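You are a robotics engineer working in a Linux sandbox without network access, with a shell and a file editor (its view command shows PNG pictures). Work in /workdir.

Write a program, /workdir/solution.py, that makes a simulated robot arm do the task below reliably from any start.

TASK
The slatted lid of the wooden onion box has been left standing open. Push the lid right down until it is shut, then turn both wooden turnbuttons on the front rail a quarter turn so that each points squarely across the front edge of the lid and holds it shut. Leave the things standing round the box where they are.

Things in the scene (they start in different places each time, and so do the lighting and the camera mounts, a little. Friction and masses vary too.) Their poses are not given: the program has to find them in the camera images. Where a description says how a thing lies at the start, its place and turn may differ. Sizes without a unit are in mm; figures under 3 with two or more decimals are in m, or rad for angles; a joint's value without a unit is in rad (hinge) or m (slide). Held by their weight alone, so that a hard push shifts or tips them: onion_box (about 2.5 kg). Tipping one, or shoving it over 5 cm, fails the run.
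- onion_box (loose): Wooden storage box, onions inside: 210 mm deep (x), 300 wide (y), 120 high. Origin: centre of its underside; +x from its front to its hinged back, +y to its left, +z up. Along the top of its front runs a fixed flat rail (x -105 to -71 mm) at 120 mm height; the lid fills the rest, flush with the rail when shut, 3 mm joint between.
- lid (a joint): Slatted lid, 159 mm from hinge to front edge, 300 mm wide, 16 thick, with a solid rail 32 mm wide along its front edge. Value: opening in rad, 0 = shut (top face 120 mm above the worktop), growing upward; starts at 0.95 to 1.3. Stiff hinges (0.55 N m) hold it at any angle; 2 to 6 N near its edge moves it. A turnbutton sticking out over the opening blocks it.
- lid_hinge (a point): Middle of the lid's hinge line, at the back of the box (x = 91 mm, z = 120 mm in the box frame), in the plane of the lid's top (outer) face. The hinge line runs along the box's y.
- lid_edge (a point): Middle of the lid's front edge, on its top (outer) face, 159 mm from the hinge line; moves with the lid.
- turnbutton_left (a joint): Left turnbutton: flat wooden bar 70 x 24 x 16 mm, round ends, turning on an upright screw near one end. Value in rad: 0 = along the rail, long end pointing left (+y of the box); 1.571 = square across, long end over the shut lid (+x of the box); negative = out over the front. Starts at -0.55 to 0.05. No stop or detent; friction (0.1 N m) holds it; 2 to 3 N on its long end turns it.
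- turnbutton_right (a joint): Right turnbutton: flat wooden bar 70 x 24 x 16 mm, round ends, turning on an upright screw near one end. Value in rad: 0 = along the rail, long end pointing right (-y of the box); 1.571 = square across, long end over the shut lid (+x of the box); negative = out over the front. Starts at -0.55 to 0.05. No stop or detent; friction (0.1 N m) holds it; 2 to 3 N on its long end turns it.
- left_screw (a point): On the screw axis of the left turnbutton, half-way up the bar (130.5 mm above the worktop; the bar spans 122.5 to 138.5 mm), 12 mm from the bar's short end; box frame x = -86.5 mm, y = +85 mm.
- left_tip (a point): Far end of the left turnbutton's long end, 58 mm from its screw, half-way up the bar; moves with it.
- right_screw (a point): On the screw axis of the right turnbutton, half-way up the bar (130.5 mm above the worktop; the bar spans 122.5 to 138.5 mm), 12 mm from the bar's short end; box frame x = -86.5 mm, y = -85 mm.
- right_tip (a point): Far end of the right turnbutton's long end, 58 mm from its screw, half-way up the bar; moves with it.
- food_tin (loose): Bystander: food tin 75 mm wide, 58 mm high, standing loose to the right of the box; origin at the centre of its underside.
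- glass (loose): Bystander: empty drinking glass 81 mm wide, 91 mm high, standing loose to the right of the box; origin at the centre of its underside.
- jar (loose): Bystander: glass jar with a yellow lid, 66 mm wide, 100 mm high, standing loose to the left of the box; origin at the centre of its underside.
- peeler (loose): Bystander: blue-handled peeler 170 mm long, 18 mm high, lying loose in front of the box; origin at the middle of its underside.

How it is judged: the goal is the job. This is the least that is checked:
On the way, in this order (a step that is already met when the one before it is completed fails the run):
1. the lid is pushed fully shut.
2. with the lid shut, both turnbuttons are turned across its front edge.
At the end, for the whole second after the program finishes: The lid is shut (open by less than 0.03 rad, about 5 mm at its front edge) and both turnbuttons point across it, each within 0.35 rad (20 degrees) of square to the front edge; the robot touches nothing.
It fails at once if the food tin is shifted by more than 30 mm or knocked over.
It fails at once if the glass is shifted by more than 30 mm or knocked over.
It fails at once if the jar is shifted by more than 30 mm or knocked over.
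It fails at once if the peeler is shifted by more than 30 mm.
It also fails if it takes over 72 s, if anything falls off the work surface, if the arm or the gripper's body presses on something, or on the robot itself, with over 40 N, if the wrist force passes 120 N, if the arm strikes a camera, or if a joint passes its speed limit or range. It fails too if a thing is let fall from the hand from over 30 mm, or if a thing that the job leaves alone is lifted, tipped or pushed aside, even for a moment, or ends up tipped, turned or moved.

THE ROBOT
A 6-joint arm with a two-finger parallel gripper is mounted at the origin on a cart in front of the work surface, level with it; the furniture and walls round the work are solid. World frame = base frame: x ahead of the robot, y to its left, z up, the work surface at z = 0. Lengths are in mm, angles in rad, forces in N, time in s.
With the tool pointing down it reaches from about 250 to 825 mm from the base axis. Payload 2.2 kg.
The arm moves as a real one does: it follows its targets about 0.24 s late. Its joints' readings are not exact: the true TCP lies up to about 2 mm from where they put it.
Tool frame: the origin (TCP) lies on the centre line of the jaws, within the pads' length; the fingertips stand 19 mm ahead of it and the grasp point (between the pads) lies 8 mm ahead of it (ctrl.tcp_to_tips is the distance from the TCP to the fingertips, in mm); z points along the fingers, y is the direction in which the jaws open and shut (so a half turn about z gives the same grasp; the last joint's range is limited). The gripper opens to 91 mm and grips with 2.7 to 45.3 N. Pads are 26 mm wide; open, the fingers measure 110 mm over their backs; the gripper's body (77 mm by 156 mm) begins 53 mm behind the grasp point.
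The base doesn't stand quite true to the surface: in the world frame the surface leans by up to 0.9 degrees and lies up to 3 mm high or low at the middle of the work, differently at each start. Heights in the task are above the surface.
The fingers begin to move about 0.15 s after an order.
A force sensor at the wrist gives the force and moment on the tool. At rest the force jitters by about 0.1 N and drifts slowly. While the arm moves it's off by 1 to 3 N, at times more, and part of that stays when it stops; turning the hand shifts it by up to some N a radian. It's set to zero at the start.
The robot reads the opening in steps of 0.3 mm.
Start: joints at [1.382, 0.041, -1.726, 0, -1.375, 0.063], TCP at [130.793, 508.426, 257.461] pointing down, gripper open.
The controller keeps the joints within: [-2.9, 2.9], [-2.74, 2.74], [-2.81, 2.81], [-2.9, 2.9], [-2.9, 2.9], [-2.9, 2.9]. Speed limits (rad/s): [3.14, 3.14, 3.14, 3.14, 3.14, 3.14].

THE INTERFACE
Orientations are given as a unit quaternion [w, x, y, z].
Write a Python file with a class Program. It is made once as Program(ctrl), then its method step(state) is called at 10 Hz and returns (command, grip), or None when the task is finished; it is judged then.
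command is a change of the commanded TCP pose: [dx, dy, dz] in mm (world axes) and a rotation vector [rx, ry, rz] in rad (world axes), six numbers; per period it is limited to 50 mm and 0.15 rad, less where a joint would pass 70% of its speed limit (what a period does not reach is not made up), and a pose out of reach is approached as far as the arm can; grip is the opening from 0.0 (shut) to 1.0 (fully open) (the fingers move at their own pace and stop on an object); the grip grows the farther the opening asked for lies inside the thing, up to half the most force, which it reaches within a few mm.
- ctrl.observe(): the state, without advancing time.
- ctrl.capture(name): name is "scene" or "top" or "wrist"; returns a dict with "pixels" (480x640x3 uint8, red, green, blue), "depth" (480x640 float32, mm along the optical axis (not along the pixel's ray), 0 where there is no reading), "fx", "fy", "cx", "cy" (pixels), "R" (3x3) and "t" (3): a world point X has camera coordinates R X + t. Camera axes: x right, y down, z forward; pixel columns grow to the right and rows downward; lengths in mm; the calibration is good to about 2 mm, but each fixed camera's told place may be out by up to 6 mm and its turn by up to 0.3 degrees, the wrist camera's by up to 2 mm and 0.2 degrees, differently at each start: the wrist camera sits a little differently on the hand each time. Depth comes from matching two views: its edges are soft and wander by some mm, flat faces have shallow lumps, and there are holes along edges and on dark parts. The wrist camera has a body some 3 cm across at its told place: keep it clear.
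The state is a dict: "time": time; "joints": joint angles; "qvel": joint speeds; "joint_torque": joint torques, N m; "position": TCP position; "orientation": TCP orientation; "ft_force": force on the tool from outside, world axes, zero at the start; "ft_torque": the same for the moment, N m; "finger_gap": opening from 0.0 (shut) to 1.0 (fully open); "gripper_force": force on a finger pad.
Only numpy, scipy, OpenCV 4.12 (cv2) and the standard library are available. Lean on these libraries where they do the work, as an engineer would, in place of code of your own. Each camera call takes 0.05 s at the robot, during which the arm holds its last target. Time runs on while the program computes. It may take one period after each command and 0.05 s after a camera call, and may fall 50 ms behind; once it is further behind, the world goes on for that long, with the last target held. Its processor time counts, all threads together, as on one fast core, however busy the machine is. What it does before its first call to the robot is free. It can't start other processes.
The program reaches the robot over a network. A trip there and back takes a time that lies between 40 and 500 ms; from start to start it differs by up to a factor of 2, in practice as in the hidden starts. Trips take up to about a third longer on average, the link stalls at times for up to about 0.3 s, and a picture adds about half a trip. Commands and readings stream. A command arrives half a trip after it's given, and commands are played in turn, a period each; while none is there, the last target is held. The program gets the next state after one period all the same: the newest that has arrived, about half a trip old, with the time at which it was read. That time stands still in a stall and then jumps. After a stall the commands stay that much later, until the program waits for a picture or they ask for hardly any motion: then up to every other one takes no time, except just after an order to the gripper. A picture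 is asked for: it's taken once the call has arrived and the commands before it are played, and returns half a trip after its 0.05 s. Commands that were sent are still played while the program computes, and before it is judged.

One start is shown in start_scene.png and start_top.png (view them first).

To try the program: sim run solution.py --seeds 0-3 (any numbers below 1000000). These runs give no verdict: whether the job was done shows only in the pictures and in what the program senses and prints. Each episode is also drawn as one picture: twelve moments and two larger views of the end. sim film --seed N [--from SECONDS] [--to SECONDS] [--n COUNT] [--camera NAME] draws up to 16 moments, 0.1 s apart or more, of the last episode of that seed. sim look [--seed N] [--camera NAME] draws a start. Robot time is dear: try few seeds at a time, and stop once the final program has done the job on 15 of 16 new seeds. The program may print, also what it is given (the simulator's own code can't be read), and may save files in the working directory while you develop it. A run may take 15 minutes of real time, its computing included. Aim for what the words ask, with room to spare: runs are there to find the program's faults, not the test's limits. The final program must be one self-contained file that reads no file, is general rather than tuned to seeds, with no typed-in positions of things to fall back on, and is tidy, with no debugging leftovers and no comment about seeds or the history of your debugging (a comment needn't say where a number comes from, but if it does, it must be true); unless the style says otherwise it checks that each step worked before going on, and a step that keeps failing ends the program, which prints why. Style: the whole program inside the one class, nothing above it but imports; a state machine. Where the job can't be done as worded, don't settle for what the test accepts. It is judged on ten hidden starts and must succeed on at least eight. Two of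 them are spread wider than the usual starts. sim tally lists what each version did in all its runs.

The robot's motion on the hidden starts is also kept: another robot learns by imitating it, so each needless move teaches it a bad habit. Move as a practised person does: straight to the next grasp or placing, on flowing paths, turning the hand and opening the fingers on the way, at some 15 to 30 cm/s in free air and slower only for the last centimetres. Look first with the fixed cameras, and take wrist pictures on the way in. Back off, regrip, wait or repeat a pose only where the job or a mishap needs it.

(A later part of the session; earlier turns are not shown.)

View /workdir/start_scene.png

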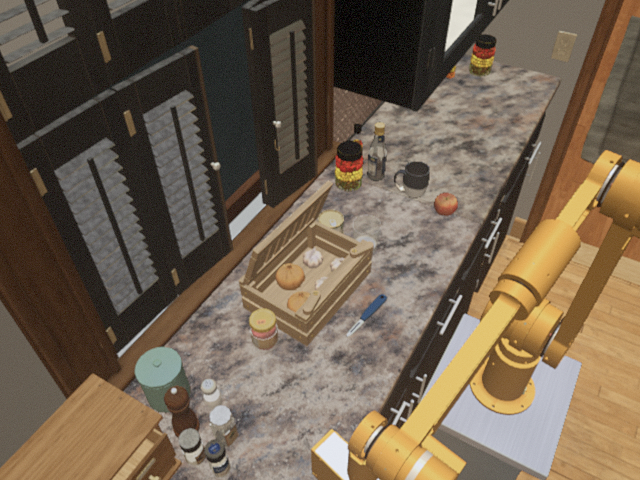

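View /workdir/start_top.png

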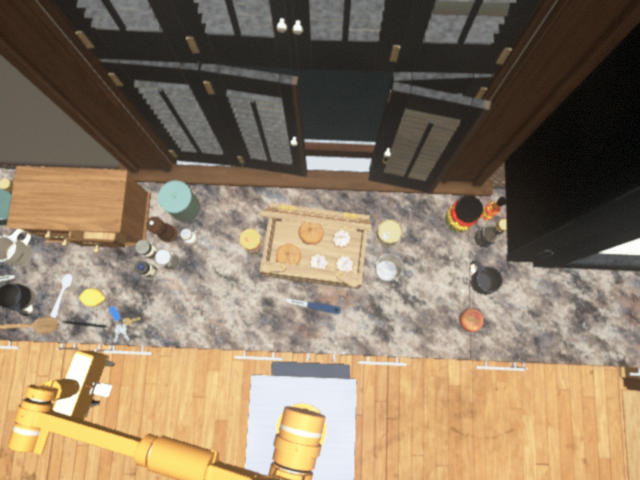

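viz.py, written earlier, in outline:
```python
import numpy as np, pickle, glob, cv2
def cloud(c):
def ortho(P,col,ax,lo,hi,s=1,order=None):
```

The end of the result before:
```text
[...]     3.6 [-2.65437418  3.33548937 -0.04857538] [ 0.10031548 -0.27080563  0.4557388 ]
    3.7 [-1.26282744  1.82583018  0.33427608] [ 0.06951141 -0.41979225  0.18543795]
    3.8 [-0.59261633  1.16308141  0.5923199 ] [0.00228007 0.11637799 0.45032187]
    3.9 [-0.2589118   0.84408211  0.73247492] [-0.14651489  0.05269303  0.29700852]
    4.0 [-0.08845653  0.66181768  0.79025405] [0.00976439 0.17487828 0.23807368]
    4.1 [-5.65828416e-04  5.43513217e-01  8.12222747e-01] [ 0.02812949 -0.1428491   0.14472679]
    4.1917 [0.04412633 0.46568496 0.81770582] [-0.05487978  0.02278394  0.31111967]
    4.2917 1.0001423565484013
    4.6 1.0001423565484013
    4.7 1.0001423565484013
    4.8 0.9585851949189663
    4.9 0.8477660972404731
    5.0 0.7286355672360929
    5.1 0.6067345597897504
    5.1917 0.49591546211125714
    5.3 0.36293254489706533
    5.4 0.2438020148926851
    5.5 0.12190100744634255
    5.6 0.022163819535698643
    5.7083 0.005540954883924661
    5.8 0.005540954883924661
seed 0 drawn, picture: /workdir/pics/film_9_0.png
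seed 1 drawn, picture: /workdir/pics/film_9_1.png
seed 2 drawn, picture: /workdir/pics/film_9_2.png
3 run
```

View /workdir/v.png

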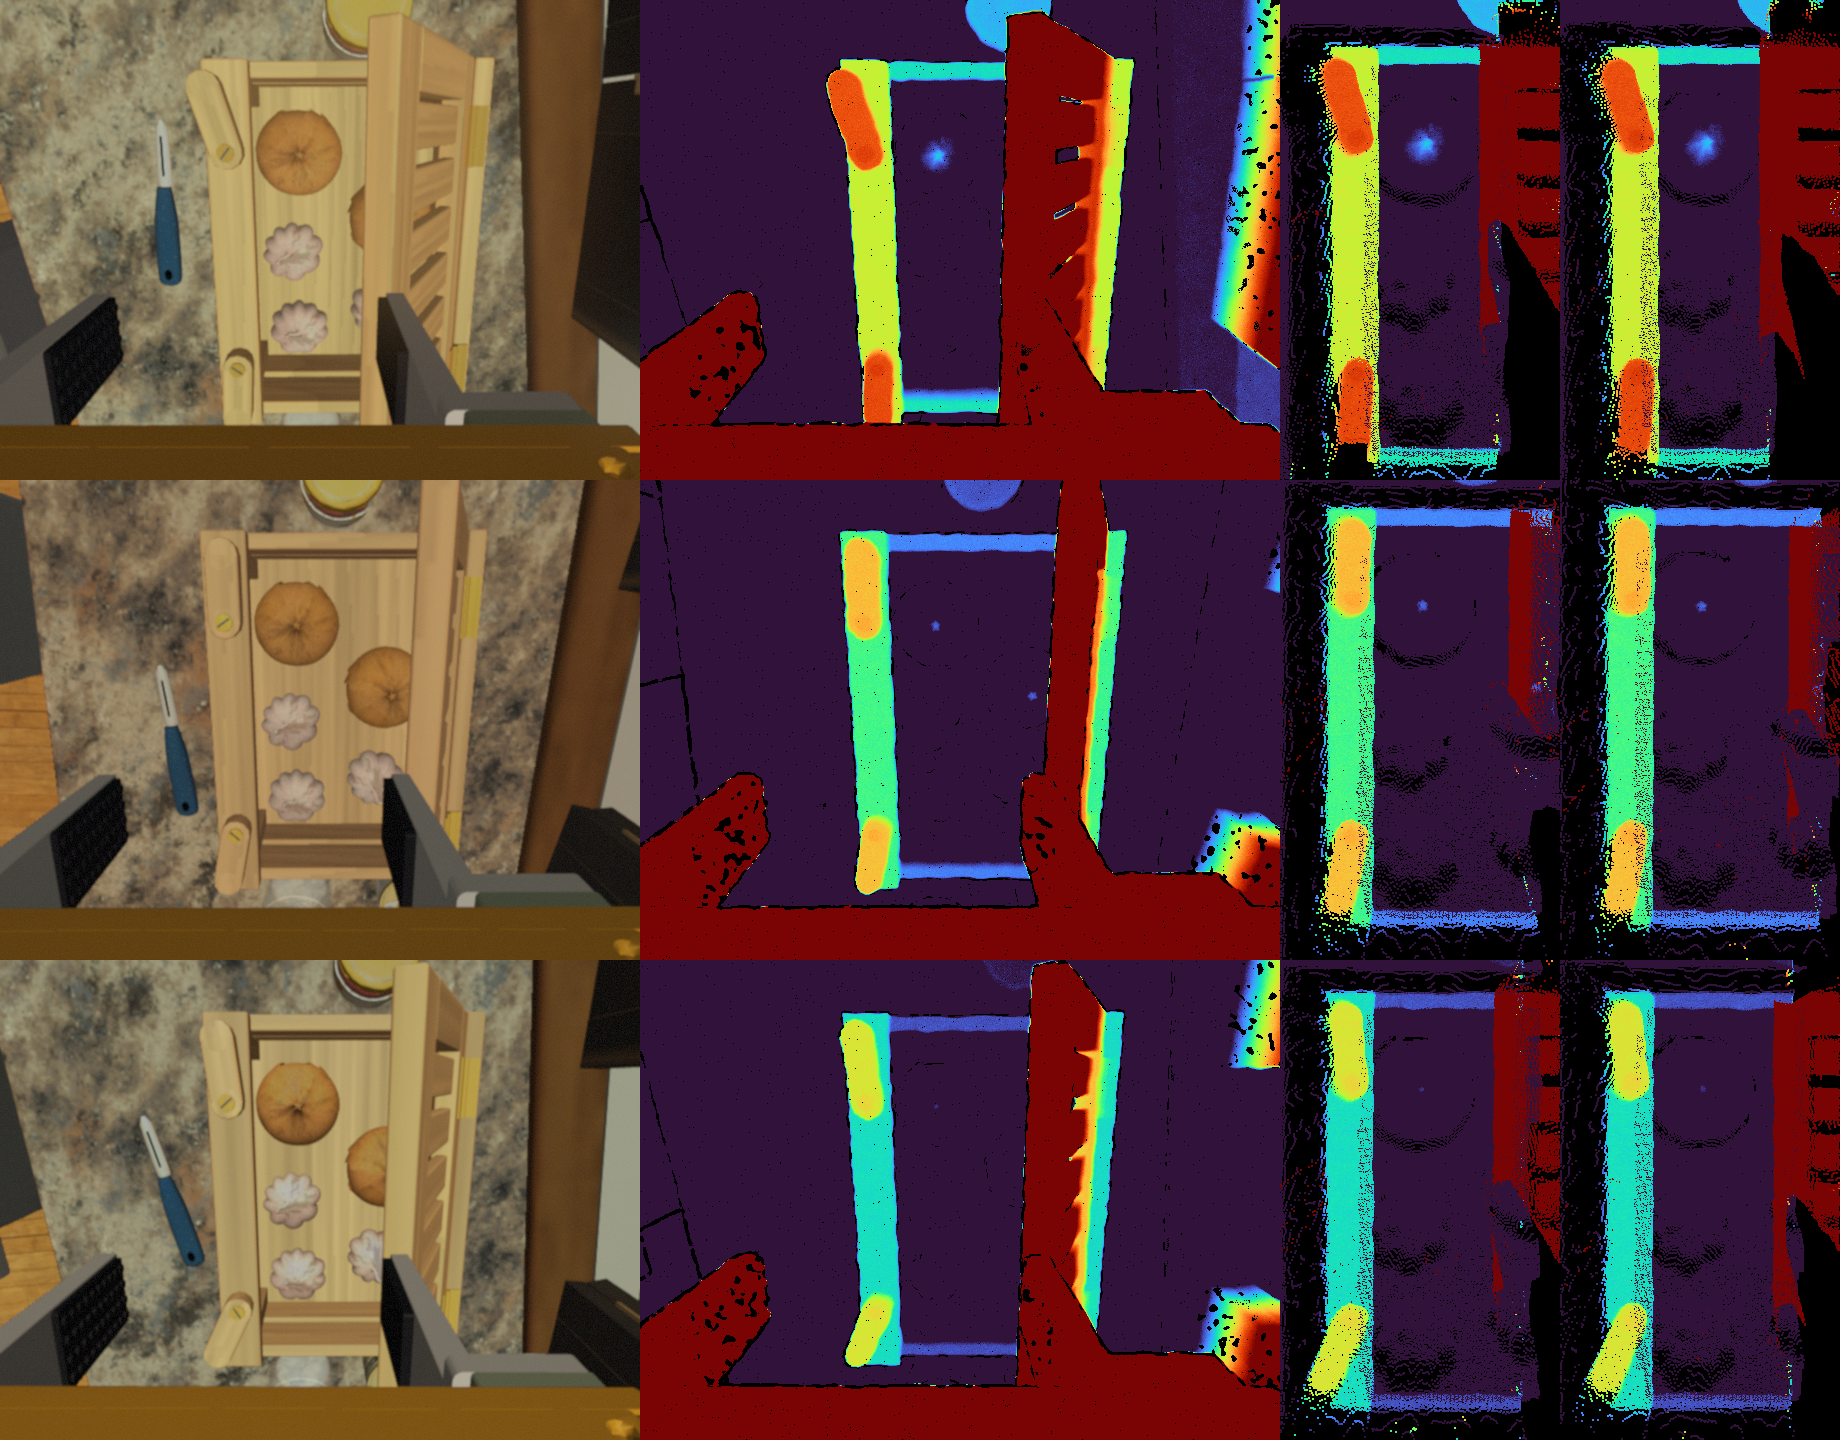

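```bash
cd /workdir; cat > solution.py <<'E'
import cv2
import numpy as np
from scipy.spatial.transform import Rotation


class Program:
    """Shuts the onion box's lid and turns both turnbuttons across it.

    The hand points down throughout, its jaws along the box's depth, which keeps
    the wrist camera and the hand's body clear of whatever stands behind the box.
    The far finger of the open hand draws the lid down; the shut fingertips then
    push each turnbutton round its screw.

    States: locate -> survey -> shut_lid -> press_lid -> check_lid
            -> (turn_button -> check_button) for each side -> done.
    A mishap leads through regroup back to survey, or to failed if it recurs.
    A state queues its motion and names the next, which runs once that is played.
    Lengths are in mm; points are in the box frame unless called world.
    """

    # The box.
    WIDTH = 300.0
    TOP = 120.0
    HINGE_X = 91.0
    LID_LENGTH = 159.0
    RAIL_X = -88.0
    SCREW_X, SCREW_Y = -86.5, 85.0
    BAR_LENGTH, BAR_HALF_WIDTH, BAR_TOP = 70.0, 12.0, 138.5
    LEFT, RIGHT = 1, -1
    SIDE_NAMES = {LEFT: "left", RIGHT: "right"}
    SQUARE = np.pi / 2

    # The hand.
    HAND_IN_BOX = Rotation.from_matrix([[0, 1, 0], [1, 0, 0], [0, 0, -1]])
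    OPEN, SHUT = 1.0, 0.0
    HALF_OPENING = 45.5
    TIPS_HALF_SIZE = np.array([8.0, 13.0])  # shut fingertips, along box x and y

    # Motion; the places are those of the point midway between the fingertips.
    PERIOD = 0.1
    FREE_SPEED, LID_SPEED, BUTTON_SPEED, LANDING_SPEED = 280.0, 140.0, 80.0, 45.0
    CREEP_SPEED = 6.0
    ACCELERATION = 600.0
    SURVEY_PLACE = (-35.0, 5.0, 325.0)
    LID_PUSH_RADIUS = 144.0
    PUSH_HEIGHT = TOP + 6.0
    CLEAR_HEIGHT = BAR_TOP + 22.0

    # Checks.
    PRESS_FORCE = 9.0
    PRESS_DEPTH = 7.0
    BUMP_FORCE = 25.0
    FLUSH_TOLERANCE = 1.5
    SQUARE_TOLERANCE = 0.17
    MAX_MISHAPS = 3

    def __init__(self, ctrl):
        self.ctrl = ctrl
        self.state = self.locate
        self.sensed = None
        self.queue = []  # commands still to be played
        self.guarded = False  # whether a bump cuts the queued motion short
        self.grip = self.OPEN
        self.target = self.target_turn = None  # commanded world TCP pose
        self.origin = self.turn = None  # world pose of the box
        self.lid_angle = None
        self.lid_shut = False
        self.bar_angles = {}
        self.side = None
        self.mishaps = 0

    def step(self, state):
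        self.sensed = state
        if self.target is None:
            self.target = np.array(state["position"], float)
            self.target_turn = Rotation.from_quat(state["orientation"], scalar_first=True)
        if self.guarded and np.linalg.norm(state["ft_force"]) > self.BUMP_FORCE:
            self.queue, self.guarded = [], False
            self.state = self.mishap("the hand bumped into something", self.regroup)
        while not self.queue:
            if self.state is None:
                return None
            self.state = self.state()
        command = self.queue.pop(0)
        self.target = self.target + command[:3]
        self.target_turn = Rotation.from_rotvec(command[3:]) * self.target_turn
        return command, self.grip

    # ---------------------------------------------------------------- states

    def locate(self):
        """Find the box with the top camera and fly to a view of its front rail."""
        pose = self.find_box(self.world_points("top"))
        if pose is None:
            return self.mishap("the top camera shows no open box", self.locate)
        self.origin, self.turn = pose
        self.move([(self.SURVEY_PLACE, self.FREE_SPEED, 0)])
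        return self.survey

    def survey(self):
        """Measure box, lid and turnbuttons with the wrist camera."""
        world = self.world_points("wrist")
        if not self.refine_box(world):
            return self.mishap("the turnbuttons are not where the box should have them",
                               self.regroup)
        self.lid_angle = self.measure_lid(self.to_box(world))
        if self.lid_angle is None:
            return self.mishap("the lid is not in view", self.regroup)
        if self.lid_shut and self.lid_angle < 0.03:
            return self.next_job()
        if max(self.bar_angles.values()) > 0.2:
            return self.failed("a turnbutton sticks out under the open lid")
        return self.shut_lid

    def shut_lid(self):
        """Reach over the lid's edge and draw it down along its own arc."""
        def behind_lid(angle, radius=self.LID_PUSH_RADIUS):
            return (self.HINGE_X - radius * np.cos(angle) - self.HALF_OPENING,
                    self.SURVEY_PLACE[1], self.TOP + radius * np.sin(angle))

        entry = self.lid_angle + 0.13
        path = [(behind_lid(entry, self.LID_LENGTH + 28), self.FREE_SPEED, 30),
                (behind_lid(entry), self.LID_SPEED, 12)]
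        for angle in np.linspace(self.lid_angle - 0.02, 0.08, 12):
            if angle >= 0.08:
                path.append((behind_lid(angle), self.LID_SPEED, 12))
        path.append((behind_lid(0.015), self.LANDING_SPEED, 0))
        self.move(path, guarded=False)
        return self.press_lid

    def press_lid(self):
        """Creep down until the box takes the load."""
        if self.sensed["ft_force"][2] > self.PRESS_FORCE:
            return self.check_lid
        if self.tips(self.target)[2] < self.TOP - self.PRESS_DEPTH:
            return self.mishap("the finger did not feel the lid come home", self.regroup)
        down = self.turn.apply([0, 0, -self.CREEP_SPEED * self.PERIOD])
        self.queue.append(np.r_[down, 0, 0, 0])
        return self.press_lid

    def check_lid(self):
        """See that the lid lies flush with the rail, and take the box's height from the touch."""
        points = self.to_box(self.world_points("wrist"))
        rail = self.strip_height(points, self.RAIL_X, 10)
        lid = self.strip_height(points, self.HINGE_X - self.LID_PUSH_RADIUS, 9)
        if rail is None or lid is None or abs(lid - rail) > self.FLUSH_TOLERANCE:
            return self.mishap("the lid is not flush with the rail", self.regroup)
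        touch = self.tips(self.sensed["position"])[2]
        self.origin = self.origin + self.turn.apply([0, 0, touch - self.TOP])
        self.lid_shut = True
        return self.next_job()

    def turn_button(self):
        """Come down beside the bar's long end and push it round until it is square."""
        start = self.bar_angles[self.side]
        sense = np.sign(self.SQUARE - start)
        here = self.tips(self.target)
        beside = self.beside_bar(start, sense, gap=9.0)
        path = []
        if here[2] < self.CLEAR_HEIGHT:
            path.append(((*here[:2], self.CLEAR_HEIGHT + 8), self.FREE_SPEED, 22))
        path += [((*beside, self.CLEAR_HEIGHT + 4), self.FREE_SPEED, 22),
                 ((*beside, self.PUSH_HEIGHT), self.BUTTON_SPEED, 6)]
        for angle in np.linspace(start + 0.1 * sense, self.SQUARE, 12):
            speed = self.BUTTON_SPEED if abs(angle - self.SQUARE) > 0.1 else self.LANDING_SPEED
            path.append(((*self.beside_bar(angle, sense), self.PUSH_HEIGHT), speed, 6))
        self.grip = self.SHUT
        self.move(path)

        # Lift off to where the wrist camera, on the hand's left, sees the bar past the fingers.
        lifted = (*self.beside_bar(self.SQUARE, sense, gap=3.0), self.CLEAR_HEIGHT + 10)
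        path = [(lifted, self.FREE_SPEED, 20)]
        if lifted[1] > self.side * self.SCREW_Y:
            path.append(((self.SCREW_X, self.side * self.SCREW_Y - 45, self.TOP + 90),
                         self.FREE_SPEED, 0))
        self.move(path)
        return self.check_button

    def check_button(self):
        """Measure the bar just turned; if it is off square it is pushed again."""
        bar = self.find_bar(self.to_box(self.world_points("wrist")), self.side)
        if bar is None:
            return self.mishap("the turned turnbutton is not in view", self.regroup)
        screw, self.bar_angles[self.side] = bar
        self.origin = self.origin + self.turn.apply([*(screw - self.screw(self.side)), 0])
        if not self.is_square(self.side):
            name = self.SIDE_NAMES[self.side]
            return self.mishap(f"the {name} turnbutton is not square", self.turn_button)
        return self.next_job()

    def regroup(self):
        """Lift clear and go back for another survey."""
        here = self.tips(self.target)
        height = self.SURVEY_PLACE[2]
        self.move([((*here[:2], min(here[2] + 60, height)), self.LID_SPEED, 0)], guarded=False)
        return self.return_to_survey

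    def return_to_survey(self):
        self.grip = self.OPEN
        self.move([(self.SURVEY_PLACE, self.FREE_SPEED, 0)])
        return self.survey

    def done(self):
        left, right = self.bar_angles[self.LEFT], self.bar_angles[self.RIGHT]
        print(f"Done: lid shut, turnbuttons at {left:.2f} rad (left) and {right:.2f} rad (right).")
        return None

    def next_job(self):
        for self.side in (self.RIGHT, self.LEFT):
            if not self.is_square(self.side):
                return self.turn_button
        return self.done

    def mishap(self, reason, remedy):
        self.mishaps += 1
        if self.mishaps > self.MAX_MISHAPS:
            return self.failed(reason)
        print(f"Trying again: {reason}.")
        return remedy

    def failed(self, reason):
        """End the program, with the hand lifted off the box."""
        print(f"Giving up: {reason}.")
        if self.origin is not None:
            self.move([(self.tips(self.target) + [0, 0, 40], self.LID_SPEED, 0)], guarded=False)
        return None

    # -------------------------------------------------------------- geometry

    def to_box(self, world):
        return (world - self.origin) @ self.turn.as_matrix()

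    def tips(self, world_tcp):
        return self.to_box(world_tcp) - [0, 0, self.ctrl.tcp_to_tips]

    def screw(self, side):
        return np.array([self.SCREW_X, side * self.SCREW_Y])

    def is_square(self, side):
        return abs(self.bar_angles[side] - self.SQUARE) < self.SQUARE_TOLERANCE

    def beside_bar(self, angle, sense, gap=0.0):
        """Where the shut fingertips stand to turn the current bar on from `angle` in `sense`."""
        along = np.array([np.sin(angle), self.side * np.cos(angle)])
        push = sense * np.array([np.cos(angle), -self.side * np.sin(angle)])
        lever = np.interp(angle, [0, self.SQUARE], [46.0, 39.0])
        standoff = self.BAR_HALF_WIDTH + self.TIPS_HALF_SIZE @ abs(push) + gap
        return self.screw(self.side) + lever * along - standoff * push

    # ---------------------------------------------------------------- motion

    def move(self, waypoints, guarded=True):
        """Queue one flowing motion from rest to rest, squaring the hand to the box on the way.

        A waypoint is (place, speed on the way there, length over which its corner is rounded).
        """
        queued = np.sum(self.queue, axis=0) if self.queue else np.zeros(6)
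        start = self.tips(self.target + queued[:3])
        points, speeds = self.rounded_path(start, waypoints)
        lengths = np.linalg.norm(np.diff(points, axis=0), axis=1)
        times = self.path_times(points, lengths, speeds)
        ticks = np.linspace(0, times[-1], int(np.ceil(times[-1] / self.PERIOD)) + 1)
        places = np.column_stack([np.interp(ticks, times, axis) for axis in points.T])
        shares = np.interp(ticks, times, np.r_[0, np.cumsum(lengths)]) / lengths.sum()
        hand = Rotation.from_rotvec(queued[3:]) * self.target_turn
        rotation = (self.turn * self.HAND_IN_BOX * hand.inv()).as_rotvec()
        self.queue += list(np.hstack([self.turn.apply(np.diff(places, axis=0)),
                                      np.outer(np.diff(shares), rotation)]))
        self.guarded = guarded

    @staticmethod
    def rounded_path(start, waypoints):
        """Closely spaced points along the waypoints, and the speed allowed at each."""
        corners = np.array([start] + [place for place, _, _ in waypoints], float)
        points, speeds = [corners[0]], [0.0]
        for i, (_, speed, rounding) in enumerate(waypoints, 1):
            corner = corners[i]
            ends = [corner, corner]
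            if i < len(waypoints):
                legs = corners[[i - 1, i + 1]] - corner
                ends = [corner + leg * min(0.5, rounding / (np.linalg.norm(leg) + 1e-9))
                        for leg in legs]
            t = np.linspace(0, 1, 41)[1:, None]
            line = points[-1] + t * (ends[0] - points[-1])
            bend = (1 - t) ** 2 * ends[0] + 2 * t * (1 - t) * corner + t ** 2 * ends[1]
            for point in np.vstack([line, bend]):
                if np.linalg.norm(point - points[-1]) > 0.2:
                    points.append(point)
                    speeds.append(speed)
        return np.array(points), np.array(speeds)

    def path_times(self, points, lengths, speeds):
        """The time at each point, within the speeds and the acceleration along and across."""
        headings = np.diff(points, axis=0) / lengths[:, None]
        curvature = 2 * np.linalg.norm(np.diff(headings, axis=0), axis=1) / (lengths[1:] + lengths[:-1])
        squares = np.r_[0, np.minimum(speeds[1:-1] ** 2, self.ACCELERATION / (curvature + 1e-9)), 0]
        gain = 2 * self.ACCELERATION * np.r_[0, np.cumsum(lengths)]
        squares = np.minimum.accumulate(squares - gain) + gain
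        squares = np.minimum.accumulate((squares + gain)[::-1])[::-1] - gain
        speeds = np.sqrt(np.maximum(squares, 1.0))
        return np.r_[0, np.cumsum(2 * lengths / (speeds[1:] + speeds[:-1]))]

    # ------------------------------------------------------------ perception

    def world_points(self, camera):
        shot = self.ctrl.capture(camera)
        rows, columns = np.nonzero(shot["depth"] > 0)
        depth = shot["depth"][rows, columns]
        points = np.column_stack([(columns - shot["cx"]) / shot["fx"] * depth,
                                  (rows - shot["cy"]) / shot["fy"] * depth, depth])
        return (points - shot["t"]) @ np.asarray(shot["R"])

    @staticmethod
    def blobs(xy, cell, smallest, thinnest=1):
        """Centres of the occupied grid cells, one array per connected patch, largest first."""
        if len(xy) == 0:
            return []
        corner = xy.min(axis=0) - 5 * cell
        cells = ((xy - corner) / cell).astype(int)
        grid = np.zeros(cells.max(axis=0) + 6, np.uint8)
        grid[tuple(cells.T)] = 1
        grid = cv2.morphologyEx(grid, cv2.MORPH_CLOSE, np.ones((3, 3), np.uint8))
        disc = cv2.getStructuringElement(cv2.MORPH_ELLIPSE, (thinnest, thinnest))
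        _, labels, stats, _ = cv2.connectedComponentsWithStats(cv2.morphologyEx(grid, cv2.MORPH_OPEN, disc))
        areas = stats[1:, cv2.CC_STAT_AREA] * cell ** 2
        return [corner + (np.argwhere(labels == k + 1) + 0.5) * cell
                for k in np.argsort(-areas) if areas[k] >= smallest]

    @staticmethod
    def long_axis(xy, roughly):
        """A patch's middle, its long direction (the one nearer `roughly`) and its length."""
        line = cv2.fitLine(xy.astype(np.float32), cv2.DIST_L2, 0, 0.01, 0.01).ravel().astype(float)
        direction = line[:2] * np.copysign(1, line[:2] @ roughly)
        reach = (xy - line[2:]) @ direction
        return line[2:] + direction * (reach.max() + reach.min()) / 2, direction, np.ptp(reach)

    def find_box(self, world):
        """Rough pose of the box: a raised lid as wide as the box, with the rail before it."""
        world = world[(world[:, 0] > 200) & (world[:, 0] < 900) & (abs(world[:, 1]) < 600)]
        worktop = world[abs(world[:, 2]) < 30][::10]
        for tolerance in (15, 8, 5, 4):
            design = np.c_[worktop[:, :2], np.ones(len(worktop))]
            plane = np.linalg.lstsq(design, worktop[:, 2], rcond=None)[0]
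            worktop = worktop[abs(design @ plane - worktop[:, 2]) < tolerance]
        xy = world[:, :2]
        height = world[:, 2] - xy @ plane[:2] - plane[2]

        best_score, best = 0.5, None
        raised = (height > self.TOP + 75) & (height < self.TOP + self.LID_LENGTH + 10)
        for patch in self.blobs(xy[raised], cell=5.0, smallest=3000):
            middle, left, length = self.long_axis(patch, roughly=[0, 1])
            if abs(length - self.WIDTH) > 40:
                continue
            back = np.array([left[1], -left[0]])
            x, across = (xy - middle) @ back, abs((xy - middle) @ left) < self.WIDTH / 2 - 20
            level = across & (abs(height - self.TOP - 5) < 17)
            rail = level & (x > -190) & (x < -60)
            if rail.sum() < 200:
                continue
            rail_x = np.median(x[rail])
            score = level[across & (abs(x - rail_x) < 12)].mean()
            ahead = across & (abs(x - rail_x + 50) < 15)
            score *= (ahead & (height < 40)).sum() / max(ahead.sum(), 1)
            if score > best_score:
                best_score, best = score, (middle + back * (rail_x - self.RAIL_X), back)
        if best is None:
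            return None
        centre, back = best
        turn, _ = Rotation.align_vectors([[*-plane[:2], 1], [*back, 0]], [[0, 0, 1], [1, 0, 0]],
                                         weights=[np.inf, 1])
        return np.r_[centre, centre @ plane[:2] + plane[2]], turn

    def refine_box(self, world):
        """Correct the box's pose from the rail's height and the two screws; note the bars' angles."""
        rail = self.strip_height(self.to_box(world), self.RAIL_X, 10)
        if rail is None:
            return False
        self.origin = self.origin + self.turn.apply([0, 0, rail - self.TOP])
        points = self.to_box(world)
        bars = {side: self.find_bar(points, side) for side in (self.LEFT, self.RIGHT)}
        if None in bars.values():
            return False
        left, right = bars[self.LEFT][0], bars[self.RIGHT][0]
        if abs(np.linalg.norm(left - right) - 2 * self.SCREW_Y) > 8:
            return False
        yaw = np.arctan2(right[0] - left[0], left[1] - right[1])
        between = self.origin + self.turn.apply([*(left + right) / 2, 0])
        self.turn = self.turn * Rotation.from_rotvec([0, 0, yaw])
        self.origin = between - self.turn.apply([self.SCREW_X, 0, 0])
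        self.bar_angles = {side: angle + side * yaw for side, (_, angle) in bars.items()}
        return True

    def strip_height(self, points, x, half_width):
        """Height of the box's top in a strip along it, between the turnbuttons."""
        strip = points[(abs(points[:, 0] - x) < half_width) & (abs(points[:, 1]) < 60)
                       & (abs(points[:, 2] - self.TOP) < 22)]
        return np.median(strip[:, 2]) if len(strip) > 200 else None

    def find_bar(self, points, side):
        """Screw place and angle of a turnbutton, from the outline of its top face."""
        xy = points[abs(points[:, 2] - self.BAR_TOP) < 6, :2]
        xy = xy[np.linalg.norm(xy - self.screw(side), axis=1) < 80]
        for patch in self.blobs(xy, cell=1.0, smallest=900, thinnest=9):
            middle, along, length = self.long_axis(patch, roughly=[np.sin(0.6), side * np.cos(0.6)])
            if abs(length - self.BAR_LENGTH) < 12 and len(patch) < 2300:
                screw = middle - along * (self.BAR_LENGTH / 2 - self.BAR_HALF_WIDTH)
                return screw, np.arctan2(along[0], side * along[1])
        return None

    def measure_lid(self, points):
        """The lid's opening, from the bearing of its front rail about the hinge."""
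        out, up = self.HINGE_X - points[:, 0], points[:, 2] - self.TOP
        radius, angle = np.hypot(out, up), np.arctan2(up, out)
        rail = ((radius > self.LID_LENGTH - 28) & (radius < self.LID_LENGTH + 2)
                & (abs(points[:, 1]) < 65) & (angle > -0.05) & (angle < 1.65))
        return np.percentile(angle[rail], 80) if rail.sum() > 200 else None
E
cat > off.py <<'E'
import solution,pickle,glob,numpy as np,time,cv2
from viz import *
class C:
    tcp_to_tips=19.
    def capture(s,n): return s.d[n]
c=C()
for f in sorted(glob.glob('data/g_*')):
    c.d=pickle.load(open(f,'rb')); p=solution.Program(c); t=time.time(); o,r=p.find_box(p.world_points('top')); print(o.round(1),r.as_rotvec().round(3),round(time.time()-t,3))
ims=[]
for f in sorted(glob.glob('data/p_*')):
    c.d=pickle.load(open(f,'rb'))
    for k in ('w','w2'):
        p=solution.Program(c);p.origin,p.turn=p.find_box(p.world_points('top'));o=p.origin
        t=time.time();w=p.world_points(k); ok=p.refine_box(w); B=p.to_box(w); a=p.measure_lid(B)
        print(ok,(p.origin-o).round(1),p.turn.as_rotvec().round(3),p.bar_angles,a,round(time.time()-t,3))
        for s in (1,-1): print('   ',p.find_bar(B,s))
    B=B[(abs(B[:,1])<65)]
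    im=ortho(B,np.full((len(B),3),255,np.uint8),(0,2),(-130,80),(130,300),2.3)
    px=lambda x,z:(int((x+130)*2.3),int((300-z)*2.3))
    cv2.line(im,px(91,120),px(91-159*np.cos(a),120+159*np.sin(a)),(0,0,255));cv2.line(im,px(-105,120),px(-71,120),(0,0,255)); ims.append(im)
cv2.imwrite('v.png',np.hstack(ims))
E
python3 off.py
```

View /workdir/v.png

```text
[549.  -74.3   5.7] [ 0.012 -0.006 -0.098] 0.057
[ 527.8 -108.5   -1.1] [ 0.002 -0.014 -0.277] 0.036
[558.  125.6  -9.8] [ 0.003  0.011 -0.139] 0.031
[ 533.5 -104.6    4.5] [ 0.008 -0.001  0.033] 0.031
[5.043e+02 2.480e+01 1.000e-01] [ 0.013 -0.001  0.057] 0.027
[548.5 -78.1  -3.1] [-0.003  0.009 -0.298] 0.031
True [ -0.1 -12.3   9.1] [ 0.002  0.011 -0.13 ] {1: np.float64(-0.26977710421886403), -1: np.float64(-0.07912730391775974)} 1.056565559342337 0.056
    (array([-86.35464855,  82.82853856]), np.float64(-0.2744151019716606))
    (array([-86.39941665, -82.66093864]), np.float64(-0.0830399545316787))
True [ -0.3 -14.7   9.2] [ 0.002  0.011 -0.136] {1: np.float64(-0.29846914056477847), -1: np.float64(-0.06598887117965932)} 1.0562257462016518 0.031
    (array([-86.532314  ,  84.77046419]), np.float64(-0.29637987651369546))
    (array([-86.53497046, -84.7655113 ]), np.float64(-0.0642455413865235))
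True [-3.   7.1 -2.2] [0.009 0.    0.043] {1: np.float64(0.018133713261758767), -1: np.float64(-0.18969365213710934)} 1.2287977620893171 0.031
    (array([-86.46408137,  85.59351816]), np.float64(0.01466782482218705))
    (array([-86.43635785, -85.60818202]), np.float64(-0.19130941624195646))
True [-2.8  7.8 -2.2] [0.009 0.    0.04 ] {1: np.float64(-0.005383075488651202), -1: np.float64(-0.1682719888450248)} 1.228472941847074 0.036
    (array([-86.57073812,  84.88648198]), np.float64(-0.0012700121428493004))
    (array([-86.57201502, -84.892442  ]), np.float64(-0.1658144764561519))
True [-2.3  0.5 -7.7] [ 0.012 -0.006 -0.091] {1: np.float64(-0.09855044181318395), -1: np.float64(-0.4184810420110933)} 1.159532394749173 0.03
    (array([-86.4380216,  84.2518693]), np.float64(-0.09969623554881366))
    (array([-86.97723664, -85.74799244]), np.float64(-0.42572565493839915))
True [-2.5  0.2 -7.6] [ 0.012 -0.006 -0.091] {1: np.float64(-0.09589357806205402), -1: np.float64(-0.4135486808080534)} 1.1587490324670855 0.03
    (array([-86.35969473,  84.73948856]), np.float64(-0.10077424804509978))
    (array([-86.40353003, -84.60683968]), np.float64(-0.415350059014402))
```

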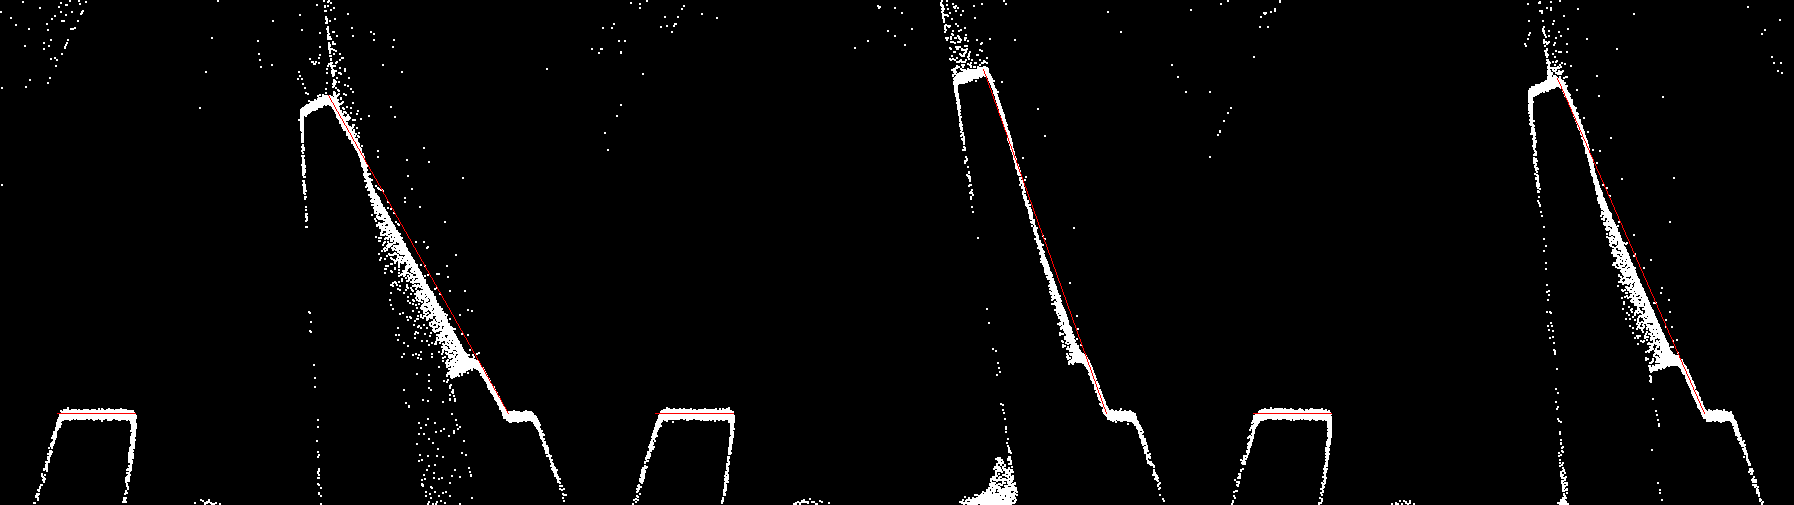

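```bash
cd /workdir; cat > wrap.txt <<'E'

import pickle, time
_P=Program
class _C:
    def __init__(s,c,o): s.c=c; s.o=o; s.tcp_to_tips=c.tcp_to_tips
    def capture(s,n):
        r=s.c.capture(n); s.o.shots.append((n,r)); return r
class Program(_P):
    def __init__(s,c):
        s.shots=[]; s.log=[]; s.last=None; _P.__init__(s,_C(c,s))
    def step(s,st):
        r=_P.step(s,st)
        n=s.state.__name__ if s.state else None
        if n!=s.last:
            print('%.2f ->%s'%(st['time'],n), s.lid_angle and round(s.lid_angle,3), {k:round(float(v),3) for k,v in s.bar_angles.items()}, s.origin.round(1), s.turn.as_rotvec().round(3)[2], st['ft_force'].round(1)); s.last=n
        s.log.append((st['time'],n,s.tips(s.target),s.tips(st['position']),s.turn.inv().apply(st['ft_force']),st['finger_gap']))
        if r is None: pickle.dump(dict(log=s.log,shots=s.shots,o=s.origin,R=s.turn.as_matrix()),open('data/r_%d.pkl'%(time.time()*1000),'wb'))
        return r
E
cat > show.py <<'E'
import pickle,glob,sys,numpy as np
np.set_printoptions(precision=1,suppress=True,floatmode='fixed')
d=pickle.load(open(sorted(glob.glob('data/r_*'))[int(sys.argv[1])],'rb'))
for l in d['log'][int(sys.argv[2]):]: print('%.2f'%l[0],l[1],*l[2:5],'%.2f'%l[5])
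E
cat solution.py wrap.txt > dev.py; sim run dev.py --seeds 0; python3 show.py -1 22
```

```text
seed 0: ran (16.08 s)
  peaks (forces smoothed over 0.04 s; joint_speed as a share of its limit): {'wrist_N': 22.66, 'joint_speed': 0.27}
  printed:
    0.00 ->survey None {} [ 534.1 -106.4    4.4] 0.046 [0. 0. 0.]
    3.23 ->press_lid 1.222 {1: 0.014, -1: -0.197} [531.4 -97.9   2.2] 0.045 [ 0.4 -0.8 -0.4]
    6.77 ->check_button 1.222 {1: 0.014, -1: -0.197} [531.4 -97.9   2.7] 0.045 [-4.2  1.  11.7]
    Done: lid shut, turnbuttons at 1.55 rad (left) and 1.57 rad (right).
    14.56 ->None 1.222 {1: 1.551, -1: 1.574} [532.5 -98.8   2.7] 0.045 [ 0.2 -0.   0.3]
seed 0 drawn, picture: /workdir/pics/film_10_0.png
1 run
2.33 survey [-107.9  139.9  304.2] [-170.8  253.1  285.0] [0.1 1.9 0.2] 1.00
2.43 survey [-94.9 116.0 307.9] [-158.1  229.5  289.0] [ 0.2  0.6 -1.3] 1.00
2.53 survey [-82.0  92.0 311.6] [-145.5  205.8  292.8] [-3.1  0.0  0.3] 1.00
2.63 survey [-69.0  68.0 315.3] [-132.8  182.1  296.6] [-0.4 -0.1 -0.2] 1.00
2.73 survey [-57.2  46.1 318.7] [-120.1  158.4  300.5] [ 0.6  1.1 -1.9] 1.00
2.84 survey [-47.8  28.6 321.4] [-106.3  132.7  304.7] [-0.7 -0.1  0.2] 1.00
2.92 survey [-41.8  17.7 323.0] [-95.7 112.9 307.9] [ 1.1 -0.1 -0.3] 1.00
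3.03 survey [-38.4  11.3 324.0] [-82.0  87.4 312.1] [ 0.2 -0.8  1.9] 1.00
3.13 survey [-35.0   5.0 325.0] [-70.2  65.2 315.6] [-0.6 -0.0 -0.1] 1.00
3.23 press_lid [-30.2  -3.1 325.7] [-57.8  37.2 320.8] [ 0.3 -0.8 -0.4] 1.00
3.57 press_lid [-23.0  -1.4 320.9] [-37.4   2.5 326.9] [-0.4 -0.8 -0.2] 1.00
3.67 press_lid [-11.0   1.3 312.9] [-34.7  -0.7 327.4] [-0.9 -0.1 -0.2] 1.00
3.77 press_lid [  1.3   3.9 300.6] [-32.6  -1.6 327.0] [-0.6 -0.0  0.1] 1.00
3.87 press_lid [  8.6   5.0 285.6] [-30.0  -2.0 325.0] [-1.0  0.3  0.0] 1.00
3.98 press_lid [ 11.7   5.0 272.2] [-21.4  -1.9 319.8] [-1.1 -0.2  0.1] 1.00
4.07 press_lid [ 11.3   5.0 263.2] [-11.9  -0.2 312.1] [-0.5 -0.4  1.5] 1.00
4.17 press_lid [  5.7   5.0 258.1] [ -2.3   2.1 300.6] [-0.6 -1.1 -0.1] 1.00
4.27 press_lid [ -5.9   5.0 254.2] [  5.9   3.5 290.4] [-0.0 -0.7  0.1] 1.00
4.38 press_lid [-18.6   5.0 248.8] [ 11.3   4.1 281.3] [-0.8  0.9  0.2] 1.00
4.47 press_lid [-30.6   5.0 242.0] [ 10.0   4.9 270.8] [ 0.3  0.9 -0.1] 1.00
4.56 press_lid [-41.9   5.0 234.2] [  5.4   5.6 261.7] [ 0.6  1.1 -1.3] 1.00
4.67 press_lid [-52.5   5.0 225.3] [ -3.7   6.9 255.0] [ 1.6 -2.4  3.0] 1.00
4.77 press_lid [-62.1   5.0 215.4] [-12.9   7.2 251.0] [ 0.7 -3.5  3.7] 1.00
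4.87 press_lid [-70.7   5.0 204.7] [-24.0   7.4 245.0] [ 1.2 -1.2  4.1] 1.00
4.97 press_lid [-78.3   5.0 193.2] [-35.2   7.6 237.5] [ 0.6 -0.2  4.2] 1.00
5.08 press_lid [-84.8   5.0 181.0] [-46.7   7.7 228.1] [-0.1 -0.5  2.4] 1.00
5.17 press_lid [-90.0   5.0 168.2] [-55.7   7.7 219.2] [-1.2 -1.2  2.2] 1.00
5.27 press_lid [-94.0   5.0 155.0] [-64.8   7.7 208.7] [-0.0 -0.8  3.1] 1.00
5.38 press_lid [-96.7   5.0 141.5] [-73.4   7.7 196.4] [-1.1  1.0  3.0] 1.00
5.47 press_lid [-98.0   5.0 130.6] [-80.2   7.7 184.3] [-1.4  0.7  2.9] 1.00
5.57 press_lid [-98.4   5.0 125.0] [-85.4   7.5 172.7] [-1.1  1.2  2.9] 1.00
5.67 press_lid [-98.5   5.0 122.2] [-90.0   7.2 159.8] [1.4 1.8 2.2] 1.00
5.77 press_lid [-98.5   5.0 121.6] [-93.2   6.5 149.0] [1.3 1.0 1.8] 1.00
5.87 press_lid [-98.5   5.0 121.0] [-95.4   5.9 139.4] [1.1 0.3 1.4] 1.00
5.97 press_lid [-98.5   5.0 120.4] [-96.8   5.6 131.7] [1.7 0.5 2.1] 1.00
6.08 press_lid [-98.5   5.0 119.8] [-97.7   5.4 126.7] [0.8 1.0 1.2] 1.00
6.17 press_lid [-98.5   5.0 119.2] [-97.9   5.3 124.3] [0.7 0.4 1.5] 1.00
6.27 press_lid [-98.5   5.0 118.6] [-98.0   5.3 122.9] [ 0.6 -0.1  1.0] 1.00
6.38 press_lid [-98.5   5.0 118.0] [-98.1   5.3 121.8] [1.1 0.1 1.0] 1.00
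6.46 press_lid [-98.5   5.0 117.4] [-98.2   5.3 121.1] [ 0.8 -0.1  1.1] 1.00
6.58 press_lid [-98.5   5.0 116.8] [-98.3   5.3 120.5] [-1.1  0.4  6.0] 1.00
6.67 press_lid [-98.5   5.0 116.2] [-98.2   5.3 120.5] [-3.1  0.9  8.8] 1.00
6.77 check_button [-98.5   5.0 118.6] [-98.2   5.3 120.0] [-4.1  1.3 11.7] 1.00
7.04 check_button [-98.5   5.0 127.1] [-98.2   5.3 119.9] [-8.8  2.5 19.5] 1.00
7.16 check_button [-98.5   5.0 141.2] [-98.1   5.3 119.9] [-10.1   2.8  20.5] 1.00
7.25 check_button [-98.7   3.9 155.1] [-96.7   5.2 119.8] [5.1 3.3 5.0] 0.96
7.35 check_button [-99.8  -1.0 163.4] [-96.7   5.0 119.8] [ 5.0 -0.2  4.4] 0.85
7.45 check_button [-101.7  -10.0  167.4] [-102.7    6.3  122.4] [-1.3  1.0 -1.5] 0.73
7.55 check_button [-104.9  -24.7  167.6] [-102.6    5.9  133.8] [ 0.3  0.7 -0.7] 0.61
7.65 check_button [-109.2  -44.9  167.0] [-100.5    3.3  147.8] [-1.2  0.0 -0.1] 0.48
7.76 check_button [-114.6  -69.8  166.2] [-100.3   -2.6  158.5] [-0.6  1.0  0.8] 0.35
7.85 check_button [-119.3  -91.4  165.5] [-101.8  -11.2  163.4] [0.3 0.8 0.5] 0.24
7.95 check_button [-122.8 -107.6  164.7] [-104.6  -25.1  166.9] [-1.0  1.0  0.5] 0.12
8.06 check_button [-124.9 -117.7  160.6] [-108.4  -45.2  169.2] [-0.3  1.0 -0.6] 0.02
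8.16 check_button [-126.1 -122.9  153.0] [-112.9  -65.7  169.2] [-1.5 -0.1 -0.1] 0.01
8.25 check_button [-126.3 -124.0  143.6] [-117.4  -83.4  168.7] [-0.2 -1.0 -0.0] 0.01
8.35 check_button [-126.3 -124.0  135.9] [-122.0  -98.7  167.0] [-1.9 -1.1  0.9] 0.01
8.46 check_button [-125.7 -124.1  128.8] [-124.1 -110.9  161.9] [-1.1 -0.1  0.6] 0.01
8.55 check_button [-121.6 -125.5  126.1] [-124.3 -117.4  156.0] [-0.4 -0.3 -0.4] 0.01
8.66 check_button [-114.3 -128.0  126.0] [-122.5 -122.3  150.0] [-0.2 -1.5 -0.2] 0.01
8.76 check_button [-107.1 -130.8  126.0] [-122.5 -123.9  142.3] [0.9 0.4 0.0] 0.01
8.86 check_button [ -99.9 -133.5  126.0] [-122.3 -124.4  134.9] [-1.1  0.3 -0.9] 0.01
8.96 check_button [ -92.3 -135.1  126.0] [-121.7 -124.8  128.0] [-1.2 -0.7 -0.3] 0.01
9.05 check_button [ -84.6 -135.4  126.0] [-118.8 -126.3  124.4] [-1.7 -0.4 -0.2] 0.01
9.16 check_button [ -77.0 -134.3  126.0] [-111.4 -130.0  124.6] [-2.3  1.8 -0.8] 0.01
9.26 check_button [ -69.6 -131.9  126.0] [-103.7 -132.6  125.0] [-3.7  1.6 -1.6] 0.01
9.35 check_button [ -62.9 -128.1  126.0] [ -96.0 -134.0  125.5] [-3.4  1.1 -1.5] 0.01
9.45 check_button [ -56.9 -123.3  126.0] [ -87.3 -134.6  126.3] [-4.0  0.5 -0.1] 0.01
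9.56 check_button [ -51.9 -117.4  126.0] [ -78.3 -133.8  126.9] [-3.5 -0.3 -0.5] 0.01
9.66 check_button [ -48.8 -112.4  126.0] [ -70.7 -131.7  127.1] [-3.0 -1.4  0.4] 0.01
9.75 check_button [ -47.5 -110.0  126.0] [ -64.8 -129.1  127.1] [-3.4 -1.4 -0.1] 0.01
9.85 check_button [ -47.5 -110.2  128.6] [ -58.8 -125.0  127.1] [-3.1 -1.2  0.5] 0.01
9.96 check_button [ -47.5 -110.7  135.9] [ -53.4 -119.9  127.1] [-3.3 -1.5 -0.5] 0.01
10.06 check_button [ -47.5 -111.5  148.2] [ -50.4 -115.4  127.1] [-2.2 -0.6 -0.2] 0.01
10.15 check_button [ -47.5 -112.3  160.6] [ -48.8 -112.7  127.5] [-1.4 -1.0 -2.0] 0.01
10.25 check_button [ -47.5 -112.8  167.9] [ -48.1 -111.3  129.1] [-1.2 -1.9 -2.4] 0.01
10.35 check_button [ -47.5 -113.0  170.5] [ -48.1 -110.9  133.3] [-0.6 -2.9 -3.2] 0.01
10.45 check_button [ -48.0 -107.5  170.4] [ -47.0 -109.3  143.1] [-0.9  0.8 -0.9] 0.01
10.75 check_button [ -50.0 -100.4  170.2] [ -45.6 -109.6  167.5] [-0.7 -0.4  0.6] 0.01
10.86 check_button [-53.8 -86.8 169.9] [ -46.0 -109.5  169.6] [-0.6 -0.1  0.0] 0.01
10.97 check_button [-59.1 -67.9 169.4] [ -46.3 -109.3  171.5] [-0.2  0.3 -0.6] 0.01
11.06 check_button [-65.9 -43.8 168.8] [ -45.7 -107.8  174.6] [ 0.2 -0.4  0.4] 0.01
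11.16 check_button [-73.2 -17.7 168.2] [-48.3 -99.7 174.7] [-1.1  0.3 -0.6] 0.01
11.27 check_button [-80.5   8.3 167.5] [-54.0 -83.9 172.7] [-1.0 -0.5  0.5] 0.01
11.37 check_button [-87.8  34.3 166.9] [-59.9 -64.4 171.5] [-0.8 -1.0 -0.3] 0.01
11.47 check_button [-95.1  60.3 166.3] [-66.1 -41.8 171.1] [-0.5 -0.8 -1.9] 0.01
11.56 check_button [-102.0   85.0  165.6] [-72.1 -19.5 170.8] [-1.3 -0.5  0.2] 0.01
11.67 check_button [-107.6  104.7  165.2] [-79.5   7.3 170.2] [-0.5 -1.1  0.8] 0.01
11.77 check_button [-111.5  118.8  163.8] [-86.1  32.1 169.6] [-0.8 -1.1  0.2] 0.01
11.87 check_button [-113.9  127.1  158.7] [-92.6  56.6 168.9] [-2.0 -0.3 -0.1] 0.01
11.96 check_button [-114.9  131.0  149.9] [-98.3  77.4 168.3] [ 0.8 -0.3 -0.7] 0.01
12.06 check_button [-115.0  131.3  141.4] [-103.9   96.9  167.3] [-0.5  1.3 -0.8] 0.01
12.16 check_button [-115.0  131.3  133.6] [-109.2  111.5  164.9] [-0.8  0.5 -0.6] 0.01
12.26 check_button [-113.7  131.5  127.6] [-111.8  121.3  159.8] [-0.7  1.7  0.2] 0.01
12.36 check_button [-107.9  132.1  126.0] [-113.4  126.7  153.5] [-0.1  1.0 -0.4] 0.01
12.46 check_button [-100.3  133.3  126.0] [-113.8  129.3  146.9] [-1.1  0.8  0.6] 0.01
12.57 check_button [-92.8 135.0 126.0] [-113.8  130.5  138.6] [-0.7  1.5 -0.1] 0.01
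12.66 check_button [-85.1 135.4 126.0] [-112.3  131.1  132.9] [-0.3 -0.2  0.5] 0.01
12.76 check_button [-77.4 134.4 126.0] [-111.4  131.7  126.2] [-1.4  0.1 -0.2] 0.01
12.86 check_button [-70.1 132.1 126.0] [-106.0  133.1  124.0] [-4.7  0.3  0.4] 0.01
12.95 check_button [-63.3 128.5 126.0] [-99.2 134.5 124.2] [-4.4  0.7 -1.5] 0.01
13.07 check_button [-57.2 123.7 126.0] [-89.1 135.4 124.9] [-3.5 -0.0 -1.2] 0.01
13.17 check_button [-52.2 117.9 126.0] [-80.3 135.8 126.1] [-4.2  0.2 -0.2] 0.01
13.26 check_button [-48.8 112.5 126.0] [-73.0 134.3 126.6] [-4.0  0.9 -0.6] 0.01
13.36 check_button [-47.5 110.1 126.0] [-65.9 130.8 126.8] [-3.1  0.9 -0.4] 0.01
13.46 check_button [-47.5 110.3 128.9] [-59.6 126.0 126.9] [-3.5  2.0  0.7] 0.01
13.56 check_button [-47.5 110.8 137.5] [-54.5 120.7 127.0] [-3.2  1.9 -0.3] 0.01
13.65 check_button [-47.5 111.7 151.5] [-51.1 116.5 127.0] [-3.1  1.5 -0.7] 0.01
13.77 check_button [-48.8 110.0 164.5] [-48.3 113.2 127.9] [-2.1  1.8 -1.1] 0.01
13.87 check_button [-52.3 103.9 174.2] [-46.7 112.3 130.9] [-0.9  2.4 -2.1] 0.01
13.96 check_button [-58.4  92.5 181.6] [-47.2 112.2 136.6] [-2.1  1.7 -1.3] 0.01
14.06 check_button [-67.1  76.3 190.4] [-47.1 111.2 148.2] [-0.4  1.5  0.3] 0.01
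14.16 check_button [-75.6  60.5 198.9] [-48.3 108.6 160.5] [-0.4  1.5  0.1] 0.01
14.27 check_button [-81.6  49.2 205.0] [-52.2 102.0 171.4] [-0.5 -0.4 -0.4] 0.01
14.37 check_button [-85.2  42.4 208.7] [-57.4  91.4 181.2] [-0.7  0.4 -0.3] 0.01
14.46 check_button [-86.5  40.0 210.0] [-62.6  79.2 190.8] [-0.5  0.0 -0.4] 0.01
14.56 None [-88.2  39.4 210.0] [-70.2  65.1 200.4] [ 0.2 -0.0  0.3] 0.01
```

View /workdir/pics/film_10_0.png

```bash
cd /workdir; cat > shots.py <<'E'
from viz import *
import sys
rows=[]
for f in sorted(glob.glob('data/r_*'))[-int(sys.argv[1]):]:
    d=pickle.load(open(f,'rb')); S=[s for n,s in d['shots'] if n=='wrist']; S=S[-4:]
    rows.append(np.hstack([cv2.resize(s['pixels'][...,::-1],None,fx=.75,fy=.75) for s in S]+[np.zeros((360,480,3),np.uint8)]*(4-len(S))))
cv2.imwrite('v.png',np.vstack(rows))
E
python3 shots.py 1
```

View /workdir/v.png

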